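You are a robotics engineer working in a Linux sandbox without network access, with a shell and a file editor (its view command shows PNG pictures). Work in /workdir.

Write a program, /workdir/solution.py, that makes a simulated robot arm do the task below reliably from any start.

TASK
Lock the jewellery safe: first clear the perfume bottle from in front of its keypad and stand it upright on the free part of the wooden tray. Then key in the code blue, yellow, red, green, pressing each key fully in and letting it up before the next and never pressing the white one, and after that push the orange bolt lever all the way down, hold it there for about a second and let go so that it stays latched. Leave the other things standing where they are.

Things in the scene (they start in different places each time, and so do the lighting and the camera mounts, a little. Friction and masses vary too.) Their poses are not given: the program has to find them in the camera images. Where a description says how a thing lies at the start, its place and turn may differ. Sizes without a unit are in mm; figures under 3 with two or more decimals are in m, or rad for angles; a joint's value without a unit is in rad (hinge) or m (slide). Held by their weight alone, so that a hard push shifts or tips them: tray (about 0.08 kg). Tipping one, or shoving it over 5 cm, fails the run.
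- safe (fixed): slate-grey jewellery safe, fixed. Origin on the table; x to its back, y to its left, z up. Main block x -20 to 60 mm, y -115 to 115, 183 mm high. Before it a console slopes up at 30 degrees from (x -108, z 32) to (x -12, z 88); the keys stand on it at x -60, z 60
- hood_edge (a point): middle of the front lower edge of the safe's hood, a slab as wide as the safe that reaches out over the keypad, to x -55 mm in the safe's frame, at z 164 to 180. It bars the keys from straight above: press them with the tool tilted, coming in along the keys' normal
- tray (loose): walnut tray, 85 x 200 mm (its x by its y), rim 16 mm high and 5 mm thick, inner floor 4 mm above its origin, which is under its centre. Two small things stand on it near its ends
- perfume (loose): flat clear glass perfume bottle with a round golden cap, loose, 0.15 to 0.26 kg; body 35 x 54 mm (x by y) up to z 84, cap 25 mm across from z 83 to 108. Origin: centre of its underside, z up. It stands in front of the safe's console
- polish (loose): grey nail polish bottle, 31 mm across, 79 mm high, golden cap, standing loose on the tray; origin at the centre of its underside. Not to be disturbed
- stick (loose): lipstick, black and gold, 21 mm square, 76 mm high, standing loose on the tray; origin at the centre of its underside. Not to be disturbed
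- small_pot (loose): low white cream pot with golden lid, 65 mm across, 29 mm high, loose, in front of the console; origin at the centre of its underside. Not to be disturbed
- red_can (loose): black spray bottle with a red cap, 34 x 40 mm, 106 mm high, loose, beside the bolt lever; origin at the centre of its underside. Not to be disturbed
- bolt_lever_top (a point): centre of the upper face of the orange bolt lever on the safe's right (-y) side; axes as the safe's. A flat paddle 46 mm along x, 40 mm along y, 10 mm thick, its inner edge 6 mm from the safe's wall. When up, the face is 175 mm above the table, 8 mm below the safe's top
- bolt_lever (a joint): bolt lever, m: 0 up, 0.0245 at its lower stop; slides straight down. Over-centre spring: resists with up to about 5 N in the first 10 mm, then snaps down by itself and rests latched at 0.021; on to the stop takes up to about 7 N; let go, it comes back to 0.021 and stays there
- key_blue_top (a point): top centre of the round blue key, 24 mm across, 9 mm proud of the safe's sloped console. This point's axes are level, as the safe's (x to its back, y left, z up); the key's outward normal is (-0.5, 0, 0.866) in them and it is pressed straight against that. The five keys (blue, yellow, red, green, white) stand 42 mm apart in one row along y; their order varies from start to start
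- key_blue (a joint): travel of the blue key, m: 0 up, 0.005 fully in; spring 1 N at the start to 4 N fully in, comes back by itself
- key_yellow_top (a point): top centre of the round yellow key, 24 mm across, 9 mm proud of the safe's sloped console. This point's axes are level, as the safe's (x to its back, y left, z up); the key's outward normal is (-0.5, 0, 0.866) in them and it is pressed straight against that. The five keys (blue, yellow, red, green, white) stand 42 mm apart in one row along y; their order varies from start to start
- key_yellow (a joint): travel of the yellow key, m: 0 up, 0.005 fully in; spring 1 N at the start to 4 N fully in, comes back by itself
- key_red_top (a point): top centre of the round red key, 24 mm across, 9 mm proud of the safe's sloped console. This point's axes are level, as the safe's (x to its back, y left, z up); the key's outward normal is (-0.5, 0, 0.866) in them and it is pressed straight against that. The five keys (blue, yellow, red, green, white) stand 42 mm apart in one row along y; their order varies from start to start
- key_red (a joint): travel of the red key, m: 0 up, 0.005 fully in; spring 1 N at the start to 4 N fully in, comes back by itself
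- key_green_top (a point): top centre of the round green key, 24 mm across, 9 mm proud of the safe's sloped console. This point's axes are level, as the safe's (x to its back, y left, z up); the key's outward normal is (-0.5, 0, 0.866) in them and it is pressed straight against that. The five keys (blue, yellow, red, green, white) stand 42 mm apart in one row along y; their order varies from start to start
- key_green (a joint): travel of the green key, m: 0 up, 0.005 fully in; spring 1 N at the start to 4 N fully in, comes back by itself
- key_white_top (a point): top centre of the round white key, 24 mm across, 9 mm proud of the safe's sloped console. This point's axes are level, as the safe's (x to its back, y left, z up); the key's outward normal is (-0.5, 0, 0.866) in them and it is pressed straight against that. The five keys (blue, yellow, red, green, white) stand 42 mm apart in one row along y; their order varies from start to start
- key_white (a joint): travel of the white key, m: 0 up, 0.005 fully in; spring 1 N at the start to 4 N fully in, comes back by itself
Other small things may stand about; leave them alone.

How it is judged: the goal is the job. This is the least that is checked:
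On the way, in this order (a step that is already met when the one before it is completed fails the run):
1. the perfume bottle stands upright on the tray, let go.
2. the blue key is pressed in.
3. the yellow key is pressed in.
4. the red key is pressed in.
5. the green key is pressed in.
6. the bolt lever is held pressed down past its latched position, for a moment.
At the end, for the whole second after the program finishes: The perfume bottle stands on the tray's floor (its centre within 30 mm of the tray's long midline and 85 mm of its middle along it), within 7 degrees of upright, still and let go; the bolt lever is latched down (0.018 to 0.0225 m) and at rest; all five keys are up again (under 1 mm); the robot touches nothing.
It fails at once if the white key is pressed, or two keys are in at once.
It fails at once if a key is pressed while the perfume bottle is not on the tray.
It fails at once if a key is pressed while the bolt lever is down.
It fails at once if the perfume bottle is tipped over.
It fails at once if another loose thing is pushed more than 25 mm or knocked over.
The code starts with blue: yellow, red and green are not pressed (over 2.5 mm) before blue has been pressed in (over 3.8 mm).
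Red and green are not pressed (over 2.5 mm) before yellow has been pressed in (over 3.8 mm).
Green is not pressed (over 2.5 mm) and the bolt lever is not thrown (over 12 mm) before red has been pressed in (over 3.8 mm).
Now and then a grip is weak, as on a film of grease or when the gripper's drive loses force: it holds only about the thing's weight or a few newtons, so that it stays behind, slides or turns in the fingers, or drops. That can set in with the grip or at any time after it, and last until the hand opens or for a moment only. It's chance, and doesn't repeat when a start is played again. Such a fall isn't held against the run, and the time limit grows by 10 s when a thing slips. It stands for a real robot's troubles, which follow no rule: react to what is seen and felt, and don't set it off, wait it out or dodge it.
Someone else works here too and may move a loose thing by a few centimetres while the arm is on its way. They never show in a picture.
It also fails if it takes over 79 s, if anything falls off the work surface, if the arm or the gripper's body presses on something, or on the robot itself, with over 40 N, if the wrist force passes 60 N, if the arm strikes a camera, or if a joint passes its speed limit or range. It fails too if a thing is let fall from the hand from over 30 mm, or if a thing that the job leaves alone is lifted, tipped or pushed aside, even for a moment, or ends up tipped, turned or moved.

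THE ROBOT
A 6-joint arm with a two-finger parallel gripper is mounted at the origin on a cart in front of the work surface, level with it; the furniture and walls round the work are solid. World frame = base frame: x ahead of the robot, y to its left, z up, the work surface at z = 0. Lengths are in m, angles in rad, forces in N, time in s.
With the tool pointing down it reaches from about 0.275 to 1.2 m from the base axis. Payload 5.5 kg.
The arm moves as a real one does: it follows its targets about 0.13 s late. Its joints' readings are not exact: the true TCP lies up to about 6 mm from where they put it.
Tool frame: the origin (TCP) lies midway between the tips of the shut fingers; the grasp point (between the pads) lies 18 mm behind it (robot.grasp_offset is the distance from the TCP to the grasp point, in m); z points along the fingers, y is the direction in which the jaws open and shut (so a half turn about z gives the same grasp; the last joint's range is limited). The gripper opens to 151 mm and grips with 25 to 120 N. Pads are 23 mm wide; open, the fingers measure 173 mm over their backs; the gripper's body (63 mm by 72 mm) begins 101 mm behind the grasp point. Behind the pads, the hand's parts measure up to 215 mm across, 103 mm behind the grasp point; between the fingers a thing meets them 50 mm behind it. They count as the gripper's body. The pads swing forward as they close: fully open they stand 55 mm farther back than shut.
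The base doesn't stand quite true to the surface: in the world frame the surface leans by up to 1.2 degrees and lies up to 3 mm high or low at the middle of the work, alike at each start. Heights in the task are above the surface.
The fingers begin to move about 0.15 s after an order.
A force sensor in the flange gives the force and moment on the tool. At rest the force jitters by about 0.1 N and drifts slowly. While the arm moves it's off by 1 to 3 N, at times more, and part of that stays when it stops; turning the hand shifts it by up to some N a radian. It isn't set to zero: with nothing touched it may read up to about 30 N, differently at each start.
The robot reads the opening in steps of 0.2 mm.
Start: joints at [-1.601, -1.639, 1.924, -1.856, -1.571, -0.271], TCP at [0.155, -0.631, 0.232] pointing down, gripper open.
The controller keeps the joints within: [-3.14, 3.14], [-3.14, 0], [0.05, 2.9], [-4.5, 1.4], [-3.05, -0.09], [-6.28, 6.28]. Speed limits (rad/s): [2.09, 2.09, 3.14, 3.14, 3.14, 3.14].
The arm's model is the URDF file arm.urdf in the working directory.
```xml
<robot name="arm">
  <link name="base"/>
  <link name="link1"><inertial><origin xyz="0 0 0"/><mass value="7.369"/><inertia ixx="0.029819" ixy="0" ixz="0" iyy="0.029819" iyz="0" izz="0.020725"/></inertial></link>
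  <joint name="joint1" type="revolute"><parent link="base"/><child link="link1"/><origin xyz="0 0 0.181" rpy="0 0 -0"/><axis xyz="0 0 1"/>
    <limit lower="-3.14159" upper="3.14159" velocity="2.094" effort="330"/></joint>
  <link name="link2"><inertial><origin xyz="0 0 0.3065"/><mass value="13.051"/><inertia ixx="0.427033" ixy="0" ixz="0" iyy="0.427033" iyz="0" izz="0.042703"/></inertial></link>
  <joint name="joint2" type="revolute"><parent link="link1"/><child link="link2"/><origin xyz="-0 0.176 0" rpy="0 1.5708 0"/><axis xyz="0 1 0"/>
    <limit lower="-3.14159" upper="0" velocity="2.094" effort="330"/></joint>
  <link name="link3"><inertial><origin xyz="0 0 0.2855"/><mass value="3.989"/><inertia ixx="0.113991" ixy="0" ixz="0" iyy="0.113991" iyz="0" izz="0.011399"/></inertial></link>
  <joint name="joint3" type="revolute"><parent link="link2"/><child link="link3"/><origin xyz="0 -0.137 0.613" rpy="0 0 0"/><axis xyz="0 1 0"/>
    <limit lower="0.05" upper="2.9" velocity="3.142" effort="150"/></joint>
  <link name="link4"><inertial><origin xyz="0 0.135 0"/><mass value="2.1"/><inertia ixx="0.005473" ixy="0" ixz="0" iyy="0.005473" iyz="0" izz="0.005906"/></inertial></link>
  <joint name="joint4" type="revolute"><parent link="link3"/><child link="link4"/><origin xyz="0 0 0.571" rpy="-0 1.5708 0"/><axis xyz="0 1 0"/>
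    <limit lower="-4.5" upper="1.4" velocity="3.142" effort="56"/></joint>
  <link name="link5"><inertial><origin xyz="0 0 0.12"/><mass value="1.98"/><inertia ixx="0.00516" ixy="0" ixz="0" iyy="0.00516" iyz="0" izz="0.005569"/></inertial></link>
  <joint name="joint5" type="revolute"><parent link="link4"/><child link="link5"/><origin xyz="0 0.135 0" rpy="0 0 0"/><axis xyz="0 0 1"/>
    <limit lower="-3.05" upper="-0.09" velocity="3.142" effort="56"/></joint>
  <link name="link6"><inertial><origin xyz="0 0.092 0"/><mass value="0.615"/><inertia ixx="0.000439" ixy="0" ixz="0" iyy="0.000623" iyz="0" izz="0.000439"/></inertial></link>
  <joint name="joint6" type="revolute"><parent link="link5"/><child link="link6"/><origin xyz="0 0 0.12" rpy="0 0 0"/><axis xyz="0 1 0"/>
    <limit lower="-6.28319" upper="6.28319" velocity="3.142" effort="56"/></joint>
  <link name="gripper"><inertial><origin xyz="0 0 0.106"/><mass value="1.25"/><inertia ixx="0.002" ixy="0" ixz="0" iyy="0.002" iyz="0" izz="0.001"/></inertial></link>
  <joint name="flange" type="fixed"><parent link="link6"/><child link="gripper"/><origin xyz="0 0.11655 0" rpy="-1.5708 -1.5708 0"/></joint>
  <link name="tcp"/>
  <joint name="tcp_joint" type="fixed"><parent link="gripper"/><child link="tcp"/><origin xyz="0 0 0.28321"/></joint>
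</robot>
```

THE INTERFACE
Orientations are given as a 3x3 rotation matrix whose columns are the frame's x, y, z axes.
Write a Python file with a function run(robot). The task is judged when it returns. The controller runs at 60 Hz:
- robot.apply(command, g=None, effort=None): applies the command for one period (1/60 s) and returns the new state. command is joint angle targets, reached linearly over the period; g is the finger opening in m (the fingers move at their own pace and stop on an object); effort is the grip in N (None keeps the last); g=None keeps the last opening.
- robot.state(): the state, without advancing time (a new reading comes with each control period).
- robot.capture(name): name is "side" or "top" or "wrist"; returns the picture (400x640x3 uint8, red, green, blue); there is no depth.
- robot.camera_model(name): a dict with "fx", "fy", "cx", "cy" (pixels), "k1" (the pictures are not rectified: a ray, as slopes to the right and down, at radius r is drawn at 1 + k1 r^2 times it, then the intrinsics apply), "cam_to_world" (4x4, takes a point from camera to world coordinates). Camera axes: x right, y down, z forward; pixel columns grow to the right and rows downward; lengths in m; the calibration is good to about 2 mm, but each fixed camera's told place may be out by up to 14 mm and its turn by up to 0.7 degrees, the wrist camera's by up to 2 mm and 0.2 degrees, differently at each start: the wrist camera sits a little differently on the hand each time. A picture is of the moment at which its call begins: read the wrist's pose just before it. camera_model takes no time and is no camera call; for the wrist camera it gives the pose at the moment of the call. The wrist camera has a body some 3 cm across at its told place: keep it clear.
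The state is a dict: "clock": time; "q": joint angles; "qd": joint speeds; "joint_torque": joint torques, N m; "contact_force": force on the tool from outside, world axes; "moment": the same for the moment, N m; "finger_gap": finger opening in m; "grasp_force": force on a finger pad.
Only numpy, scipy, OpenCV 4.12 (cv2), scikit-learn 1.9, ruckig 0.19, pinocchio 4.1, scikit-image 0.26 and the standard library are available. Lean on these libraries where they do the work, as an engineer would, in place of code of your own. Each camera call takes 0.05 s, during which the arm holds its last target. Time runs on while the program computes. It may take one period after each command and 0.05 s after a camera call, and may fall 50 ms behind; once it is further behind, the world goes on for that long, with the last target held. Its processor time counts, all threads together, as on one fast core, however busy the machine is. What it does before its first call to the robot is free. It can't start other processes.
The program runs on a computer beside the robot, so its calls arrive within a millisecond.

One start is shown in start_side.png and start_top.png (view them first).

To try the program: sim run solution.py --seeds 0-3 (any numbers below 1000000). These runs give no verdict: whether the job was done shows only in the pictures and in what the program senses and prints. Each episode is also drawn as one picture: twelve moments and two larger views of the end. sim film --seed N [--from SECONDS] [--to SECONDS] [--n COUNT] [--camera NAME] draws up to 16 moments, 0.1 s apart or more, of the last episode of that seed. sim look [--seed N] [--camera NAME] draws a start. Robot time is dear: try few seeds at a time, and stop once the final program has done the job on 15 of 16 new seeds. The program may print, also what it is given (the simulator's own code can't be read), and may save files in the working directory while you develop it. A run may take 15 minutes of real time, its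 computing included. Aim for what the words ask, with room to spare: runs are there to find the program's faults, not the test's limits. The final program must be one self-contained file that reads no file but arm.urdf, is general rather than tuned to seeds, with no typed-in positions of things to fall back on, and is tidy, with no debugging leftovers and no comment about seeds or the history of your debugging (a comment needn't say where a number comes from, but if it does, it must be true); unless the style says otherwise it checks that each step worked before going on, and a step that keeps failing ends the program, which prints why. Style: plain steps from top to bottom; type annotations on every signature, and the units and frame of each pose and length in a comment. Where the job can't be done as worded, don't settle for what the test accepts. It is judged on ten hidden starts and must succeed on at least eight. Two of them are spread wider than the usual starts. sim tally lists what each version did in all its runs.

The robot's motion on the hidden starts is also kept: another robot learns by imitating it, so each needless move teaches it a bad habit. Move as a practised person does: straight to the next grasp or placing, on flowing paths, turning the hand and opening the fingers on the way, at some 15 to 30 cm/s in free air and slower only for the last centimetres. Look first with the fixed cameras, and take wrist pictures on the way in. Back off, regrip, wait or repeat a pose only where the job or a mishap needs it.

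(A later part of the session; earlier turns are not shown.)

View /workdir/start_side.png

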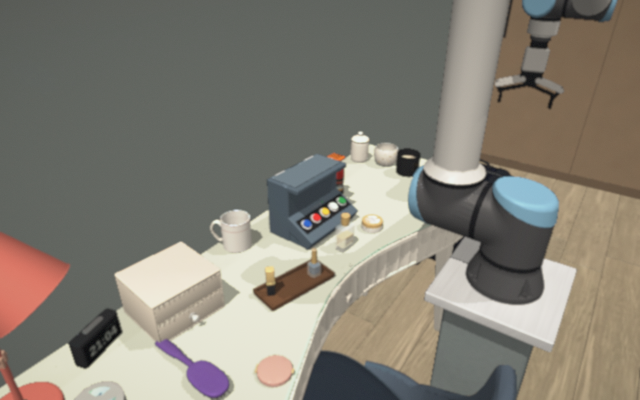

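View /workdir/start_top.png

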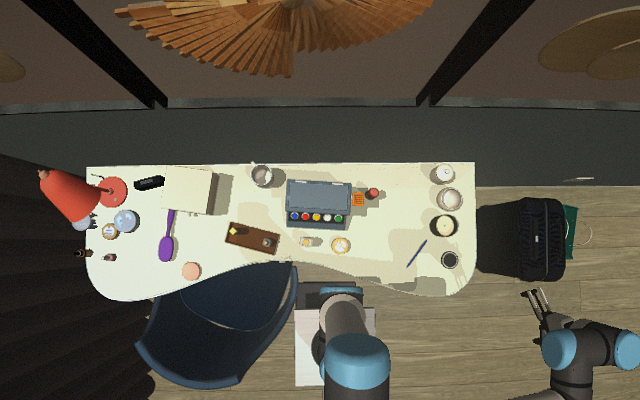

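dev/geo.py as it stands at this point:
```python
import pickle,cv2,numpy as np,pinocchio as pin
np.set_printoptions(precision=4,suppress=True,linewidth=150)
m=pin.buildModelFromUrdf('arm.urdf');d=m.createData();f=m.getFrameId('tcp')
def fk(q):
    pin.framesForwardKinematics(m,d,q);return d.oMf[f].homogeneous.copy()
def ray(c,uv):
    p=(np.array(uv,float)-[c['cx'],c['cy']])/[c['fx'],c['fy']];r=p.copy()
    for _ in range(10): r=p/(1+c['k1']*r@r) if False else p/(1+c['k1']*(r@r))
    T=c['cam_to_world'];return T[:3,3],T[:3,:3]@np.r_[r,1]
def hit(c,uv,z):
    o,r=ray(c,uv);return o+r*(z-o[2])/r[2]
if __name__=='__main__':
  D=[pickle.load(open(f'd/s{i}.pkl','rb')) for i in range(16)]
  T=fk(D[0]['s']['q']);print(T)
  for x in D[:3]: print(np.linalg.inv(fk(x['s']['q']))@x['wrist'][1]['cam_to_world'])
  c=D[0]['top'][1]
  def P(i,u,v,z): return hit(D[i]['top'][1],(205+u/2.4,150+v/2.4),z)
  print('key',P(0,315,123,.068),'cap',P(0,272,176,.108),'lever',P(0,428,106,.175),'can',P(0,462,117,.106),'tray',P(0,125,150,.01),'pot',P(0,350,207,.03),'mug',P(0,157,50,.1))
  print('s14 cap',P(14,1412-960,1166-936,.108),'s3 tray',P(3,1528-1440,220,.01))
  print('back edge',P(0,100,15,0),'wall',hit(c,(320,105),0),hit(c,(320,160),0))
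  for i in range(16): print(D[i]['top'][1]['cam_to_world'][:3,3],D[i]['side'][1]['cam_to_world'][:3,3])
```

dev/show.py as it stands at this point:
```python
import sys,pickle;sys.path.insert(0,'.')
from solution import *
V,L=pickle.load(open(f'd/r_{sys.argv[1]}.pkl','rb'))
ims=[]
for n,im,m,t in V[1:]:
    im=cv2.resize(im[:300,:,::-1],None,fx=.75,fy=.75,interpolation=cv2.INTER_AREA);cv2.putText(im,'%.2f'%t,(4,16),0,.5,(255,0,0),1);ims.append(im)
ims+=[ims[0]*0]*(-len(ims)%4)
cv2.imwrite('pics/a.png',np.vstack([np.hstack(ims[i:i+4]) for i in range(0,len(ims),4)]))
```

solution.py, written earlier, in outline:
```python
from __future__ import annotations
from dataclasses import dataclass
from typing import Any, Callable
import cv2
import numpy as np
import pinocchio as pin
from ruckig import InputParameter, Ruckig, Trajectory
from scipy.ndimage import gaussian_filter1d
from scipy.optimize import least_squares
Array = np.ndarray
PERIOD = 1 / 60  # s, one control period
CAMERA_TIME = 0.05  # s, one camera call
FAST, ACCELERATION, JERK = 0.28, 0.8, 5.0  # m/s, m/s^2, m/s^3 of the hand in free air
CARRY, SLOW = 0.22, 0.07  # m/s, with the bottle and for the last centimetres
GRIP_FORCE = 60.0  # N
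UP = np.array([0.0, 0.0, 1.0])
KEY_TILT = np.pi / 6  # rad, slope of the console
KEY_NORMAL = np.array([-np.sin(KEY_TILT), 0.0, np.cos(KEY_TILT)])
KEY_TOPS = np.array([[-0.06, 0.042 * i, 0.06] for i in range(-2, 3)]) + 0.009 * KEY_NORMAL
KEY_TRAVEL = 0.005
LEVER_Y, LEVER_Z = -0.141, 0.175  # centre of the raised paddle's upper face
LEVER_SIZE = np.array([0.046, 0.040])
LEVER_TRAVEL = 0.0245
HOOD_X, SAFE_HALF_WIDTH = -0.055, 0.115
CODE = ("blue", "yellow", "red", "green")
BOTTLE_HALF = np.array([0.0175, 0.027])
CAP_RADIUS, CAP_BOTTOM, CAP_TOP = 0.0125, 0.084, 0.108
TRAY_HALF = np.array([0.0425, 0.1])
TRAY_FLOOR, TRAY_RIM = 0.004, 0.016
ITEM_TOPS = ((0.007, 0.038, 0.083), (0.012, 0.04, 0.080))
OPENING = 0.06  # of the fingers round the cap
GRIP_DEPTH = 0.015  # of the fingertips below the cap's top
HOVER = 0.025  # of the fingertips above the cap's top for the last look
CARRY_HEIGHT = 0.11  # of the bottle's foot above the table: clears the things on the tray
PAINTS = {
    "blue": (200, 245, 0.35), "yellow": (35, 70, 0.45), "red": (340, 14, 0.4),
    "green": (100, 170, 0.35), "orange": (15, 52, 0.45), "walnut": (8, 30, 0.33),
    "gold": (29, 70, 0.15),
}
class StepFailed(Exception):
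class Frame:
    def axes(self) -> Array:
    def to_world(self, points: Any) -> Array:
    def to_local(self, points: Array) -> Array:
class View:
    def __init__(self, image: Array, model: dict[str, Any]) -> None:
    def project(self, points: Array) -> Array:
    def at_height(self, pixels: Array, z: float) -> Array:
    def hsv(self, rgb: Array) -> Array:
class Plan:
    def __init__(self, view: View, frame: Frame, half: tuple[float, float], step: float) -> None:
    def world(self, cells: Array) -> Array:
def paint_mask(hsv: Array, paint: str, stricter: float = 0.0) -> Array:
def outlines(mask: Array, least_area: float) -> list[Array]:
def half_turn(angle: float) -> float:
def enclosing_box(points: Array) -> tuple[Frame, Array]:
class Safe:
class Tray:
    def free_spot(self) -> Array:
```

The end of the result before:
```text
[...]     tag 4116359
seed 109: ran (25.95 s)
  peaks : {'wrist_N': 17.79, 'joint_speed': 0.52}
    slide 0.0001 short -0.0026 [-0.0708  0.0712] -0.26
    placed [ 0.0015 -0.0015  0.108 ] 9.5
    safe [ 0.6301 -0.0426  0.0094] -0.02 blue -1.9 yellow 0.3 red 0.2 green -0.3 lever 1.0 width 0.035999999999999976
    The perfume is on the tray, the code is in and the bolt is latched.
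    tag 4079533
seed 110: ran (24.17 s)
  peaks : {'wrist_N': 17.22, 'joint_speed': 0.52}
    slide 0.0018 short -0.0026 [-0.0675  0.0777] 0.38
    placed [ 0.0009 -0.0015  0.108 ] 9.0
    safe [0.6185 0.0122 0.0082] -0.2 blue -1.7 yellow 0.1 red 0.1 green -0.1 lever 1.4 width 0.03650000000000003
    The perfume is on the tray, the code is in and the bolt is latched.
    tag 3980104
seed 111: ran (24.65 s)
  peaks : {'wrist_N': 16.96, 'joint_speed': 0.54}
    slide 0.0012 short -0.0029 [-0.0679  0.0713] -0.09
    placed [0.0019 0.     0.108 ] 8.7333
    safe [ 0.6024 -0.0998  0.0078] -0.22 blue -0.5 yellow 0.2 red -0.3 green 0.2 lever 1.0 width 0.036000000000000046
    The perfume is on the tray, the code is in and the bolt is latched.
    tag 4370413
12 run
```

```bash
cd /workdir; cat > dev/an.py <<'E'
import sys,pickle,glob;sys.path.insert(0,'.');sys.path.insert(0,'dev')
from solution import *
from geo import fk,m,d
np.set_printoptions(precision=1,suppress=True,linewidth=220)
for f in sorted(glob.glob('d/r_*')) if len(sys.argv)<2 else [f'd/r_{t}.pkl' for t in sys.argv[1:]]:
    V,L=pickle.load(open(f,'rb'));W=[View(v[1],v[2]) for v in V]
    s=find_safe(W[0]);fr=find_tray(W[0]);t=Tray(fr,find_items(W[0],fr));c=find_cap(W[0],s.frame.to_world([-.17,0,.108]),.14,lambda p:on_safe(s,p)|t.covers(p))
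    caps=[look_for_cap(w,s,t,c,.08) for w in W[1:4]]
    trs=[find_tray(w) for w in W[4:7]];its=[x and find_items(w,x) for w,x in zip(W[4:7],trs)]
    T=np.array([l[2]['clock'] for l in L]);G=np.array([l[2]['grasp_force'] for l in L]);gap=np.array([l[2]['finger_gap'] for l in L]);cmd=np.array([np.nan if l[1] is None else l[1] for l in L])
    i0=np.argmax(G>54);i1=i0+np.argmax(cmd[i0:]>0)
    print(f[4:-4],'cap',*[None if x is None else (x-c)[:2]*1e3 for x in caps],'tray',*[x and (x.origin-fr.origin)[:2]*1e3 for x in trs],'items',t.items[:,1]*1e3,*[None if x is None else x[:,1]*1e3 for x in its],'G %.0f gap %.1f-%.1f'%(G[i0:i1].min(),gap[i0:i1].min()*1e3,gap[i0:i1].max()*1e3),'stall',(np.diff(T)>.07).sum())
E
python dev/an.py
```

```bash
cd /workdir; cat > dev/plot.py <<'E'
import sys,pickle,glob;sys.path.insert(0,'.');sys.path.insert(0,'dev')
from solution import *
from geo import fk,m,d
ims=[]
for t in sys.argv[1:]:
    V,L=pickle.load(open(f'd/r_{t}.pkl','rb'));W=[View(v[1],v[2]) for v in V];s=find_safe(W[0]);F=[refine_safe(w,s) for w in W[6:]];F=[f for f in F if f][0]
    T=np.array([l[2]['clock'] for l in L]);P=np.array([fk(l[2]['q'])[:3,3] for l in L]);v=np.linalg.norm(np.diff(P,axis=0),axis=1)/np.diff(T);Q=F.to_local(P)
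    im=np.full((420,1900,3),255,'u1')
    def line(x,y,c): cv2.polylines(im,[np.c_[x,y].round().astype('i4')],False,c,1,cv2.LINE_AA)
    for k in range(5): line([0,1000],[400-k*100]*2,(220,220,220))
    line(T[1:]*38,400-v*1000,(255,0,0));line(T*38,400-P[:,2]*1000,(0,140,0))
    for x in V: line([x[3]*38]*2,[400,415],(0,0,255))
    line(1500-Q[:,1]*800,100-Q[:,0]*800,(255,0,0));b=np.array([[-.055,.115],[.06,.115],[.06,-.115],[-.055,-.115],[-.055,.115]]);line(1500-b[:,1]*800,100-b[:,0]*800,(0,0,0))
    line(1800+Q[:,0]*1000,410-Q[:,2]*1000,(0,140,0));b=np.array([[-.108,0],[-.108,.032],[-.02,.083],[-.02,.164],[-.055,.164],[-.055,.183],[.06,.183],[.06,0]]);line(1800+b[:,0]*1000,410-b[:,1]*1000,(0,0,0))
    ims.append(im)
    # nearest approach of wrist/gripper to upper arm and base
    best=9;qq=np.array([l[2]['q'] for l in L])
    for q in qq[::5]:
        Tt=fk(q);o=[d.oMi[i] for i in range(1,7)];ua=np.linspace(o[1].translation,o[1].act(np.array([0,0,.613])),15);sh=np.linspace([0,0,.181],o[1].translation,5);fa=np.linspace(o[2].translation,o[3].translation,15)
        g=np.array([Tt[:3,3]-Tt[:3,2]*k for k in np.linspace(.1,.4,8)]+[o[4].translation,o[3].translation]);best=min(best,np.linalg.norm(g[:,None]-np.vstack([ua,sh])[None],axis=-1).min())
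    print(t,'axis dist',round(best,3),'q range',qq.min(0).round(2),qq.max(0).round(2))
cv2.imwrite('pics/a.png',np.vstack(ims))
E
python dev/plot.py 4038510 3978165 4245454 4374311
```

View /workdir/pics/a.png

```text
3935015 cap [3.5 5.5] [2.3 4.6] [2.3 4.2] tray [21.3  6.2] None None items [-78.8  41.3] None None None G 60 gap 20.8-21.0 stall 0
3978165 cap [ 7.5 22.8] None None tray None None [ 8.6 23.6] items [-59.2  71.9] None None [-59.4  67.5] G 60 gap 20.8-20.8 stall 0
3980104 cap [25.8  0.8] [24.5  0.5] [23.7  0.5] tray [29.   3.8] [28.5  3.5] [28.1  3.4] items [-65.6  79.2] [-68.8  76.9] [-67.5  77.8] [-66.9  77.9] G 60 gap 20.8-21.0 stall 0
4021549 cap [14.2 -6.3] [12.9 -6.2] [12.5 -6. ] tray [19.  -2.9] [19.  -2.7] [18.7 -2.9] items [-70.6  65. ] [-71.7  63.8] None [-70.   65.6] G 60 gap 20.8-21.0 stall 0
4026582 cap [ 2.3 10.3] [ 1.5 10.5] [ 1.2 10.4] tray [ 6.5 14.7] [ 6.7 14.3] [ 6.6 14.4] items [-69.2  65. ] [-73.3  60.4] [-73.2  61.9] [-72.5  62.5] G 60 gap 20.8-21.0 stall 0
4038510 cap [ -1.8 -14.3] [ -2.  -16.5] [ -2.  -16.5] tray [  7.1 -15.1] [  6.4 -12.1] [  7.3 -15.3] items [-75.   43.1] [-75.4  40.6] [-79.4  38.8] [-75.4  43.3] G 60 gap 20.8-21.0 stall 0
4045354 cap [-1.5  2. ] [-2.2  0.8] [-2.2  0.8] tray [2.6 5.3] [2.5 5.2] [1.7 5.5] items [-69.4  42.5] [-71.7  40.7] None [-71.2  41.9] G 60 gap 20.8-21.0 stall 0
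4052326 cap [  1.7 -12.6] [  0.8 -14. ] [  0.8 -13.6] tray [  2.2 -11.2] [  2.1 -11.9] [  1.8 -12.3] items [-59.5  50.6] [-62.8  50.3] None [-60.   50.6] G 60 gap 20.8-21.0 stall 0
4079533 cap [ 7.  15.5] [ 6.3 15.6] [ 5.8 15.6] tray [14.1 20.5] [14.  20.1] [13.7 20.3] items [-68.1  74.2] [-70.6  69.4] [-70.8  71.2] [-70.   72.5] G 60 gap 20.8-21.0 stall 0
4116359 cap [-0.5  8. ] [-1.5  8. ] [-1.5  8.4] tray [2.6 8.9] [5.6 7.8] [ 5.6 11.4] items [-65.6  68.3] [-67.9  63.8] [-67.9  65.4] [-70.4  62.5] G 60 gap 20.8-21.0 stall 0
4122312 cap [ -3.6 -26.7] [ -4.  -28.5] [ -4.2 -27.6] tray None [  0.5 -25.9] [  1.  -26.2] items [-63.7  69.2] None [-65.4  67.5] [-65.   67.5] G 60 gap 21.0-21.0 stall 0
4189742 cap [-11.5 -21. ] [-11.5 -23.5] [-11.6 -23.2] tray [-11.3 -22. ] [-11.6 -22.2] [-11.8 -22.9] items [-65.8  57.5] [-67.1  55.6] None [-65.2  56.7] G 60 gap 20.8-21.0 stall 0
4245454 cap [ 10.8 -18. ] [ 10. -19.] [  9.8 -18.6] tray [ 13.8 -16.5] [ 13.5 -16.1] [ 13.2 -16.7] items [-78.1  76.9] [-79.   71.5] [-80.   72.5] [-78.7  74.4] G 60 gap 20.6-20.8 stall 0
4316840 cap [ 1.  10.3] [0. 9.] [0. 9.] tray [ 6.5 12.7] [ 6. 13.] [ 5.3 13. ] items [-74.2  44.7] [-76.3  42.1] None [-76.3  43.3] G 60 gap 20.8-21.0 stall 0
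4345005 cap [-6.5 -3. ] [-7.5 -3.5] [-7.5 -3.5] tray None [-6.  -1.6] [-6.2 -2.3] items [-65.   67.1] None [-67.5  64. ] [-66.2  65.4] G 60 gap 20.8-21.0 stall 0
4370413 cap [ 1.3 10.3] [ 0.5 10. ] [-0.2  9.6] tray [ 1.1 11. ] [ 1.2 10.5] [ 0.9 10.3] items [-63.1  71.9] [-64.4  68.7] [-67.9  71.3] [-63.8  71.7] G 60 gap 20.8-21.0 stall 0
4374311 cap [-10.5 -11.5] [-10.4 -10.8] [-10.6 -10.2] tray [ -7.7 -11.1] [ -7.5 -10.9] [ -7.5 -10.8] items [-77.1  42.2] [-77.  40.] [-80.6  41.9] [-75.8  42.5] G 60 gap 20.8-20.8 stall 0
```

```text
4038510 axis dist 0.242 q range [-1.6  -2.27  1.92 -2.32 -1.57 -1.58] [ 0.15 -1.58  2.7  -1.73 -1.05 -0.27]
3978165 axis dist 0.201 q range [-1.6  -2.29  1.92 -2.84 -1.85 -0.3 ] [ 0.49 -1.64  2.78 -1.73 -1.57  0.52]
4245454 axis dist 0.232 q range [-1.6  -2.3   1.92 -2.89 -1.58 -0.57] [ 0.36 -1.64  2.72 -1.65 -1.31  0.21]
4374311 axis dist 0.24 q range [-1.6  -2.25  1.92 -2.9  -1.76 -0.37] [ 0.25 -1.64  2.71 -1.71 -1.55  0.36]
```

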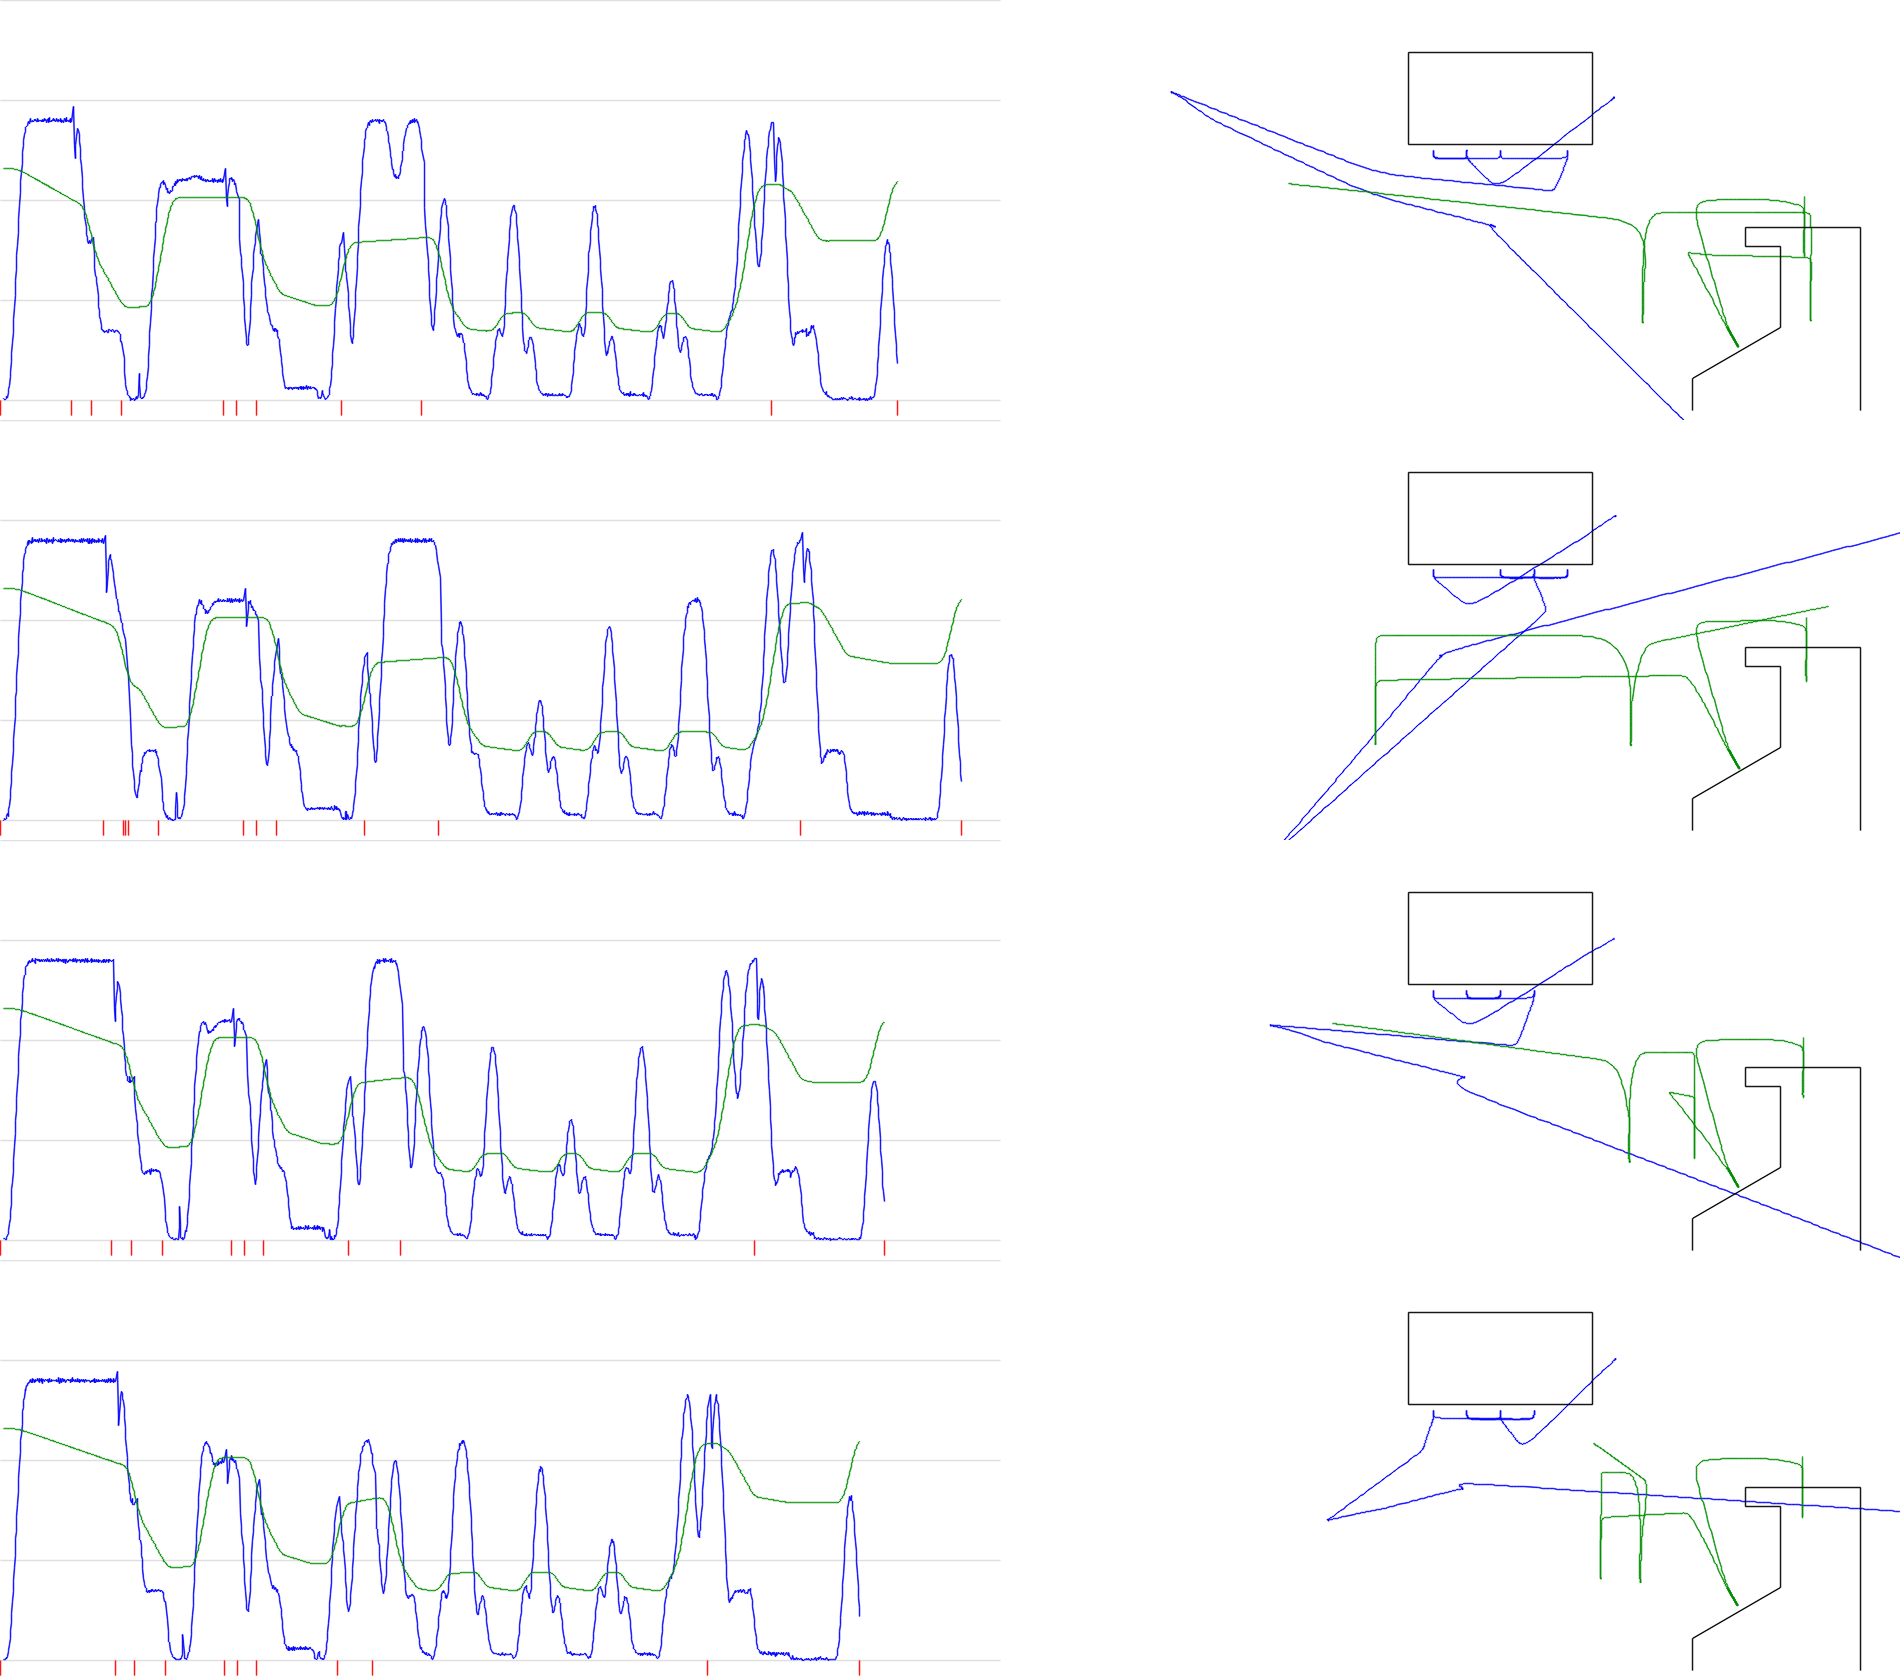

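```bash
cd /workdir; python dev/show.py 3978165; cp pics/a.png pics/b.png; python dev/show.py 3935015; python -c "
import cv2,numpy as np
cv2.imwrite('pics/a.png',np.vstack([cv2.imread('pics/b.png'),cv2.imread('pics/a.png')]))"
```

View /workdir/pics/a.png

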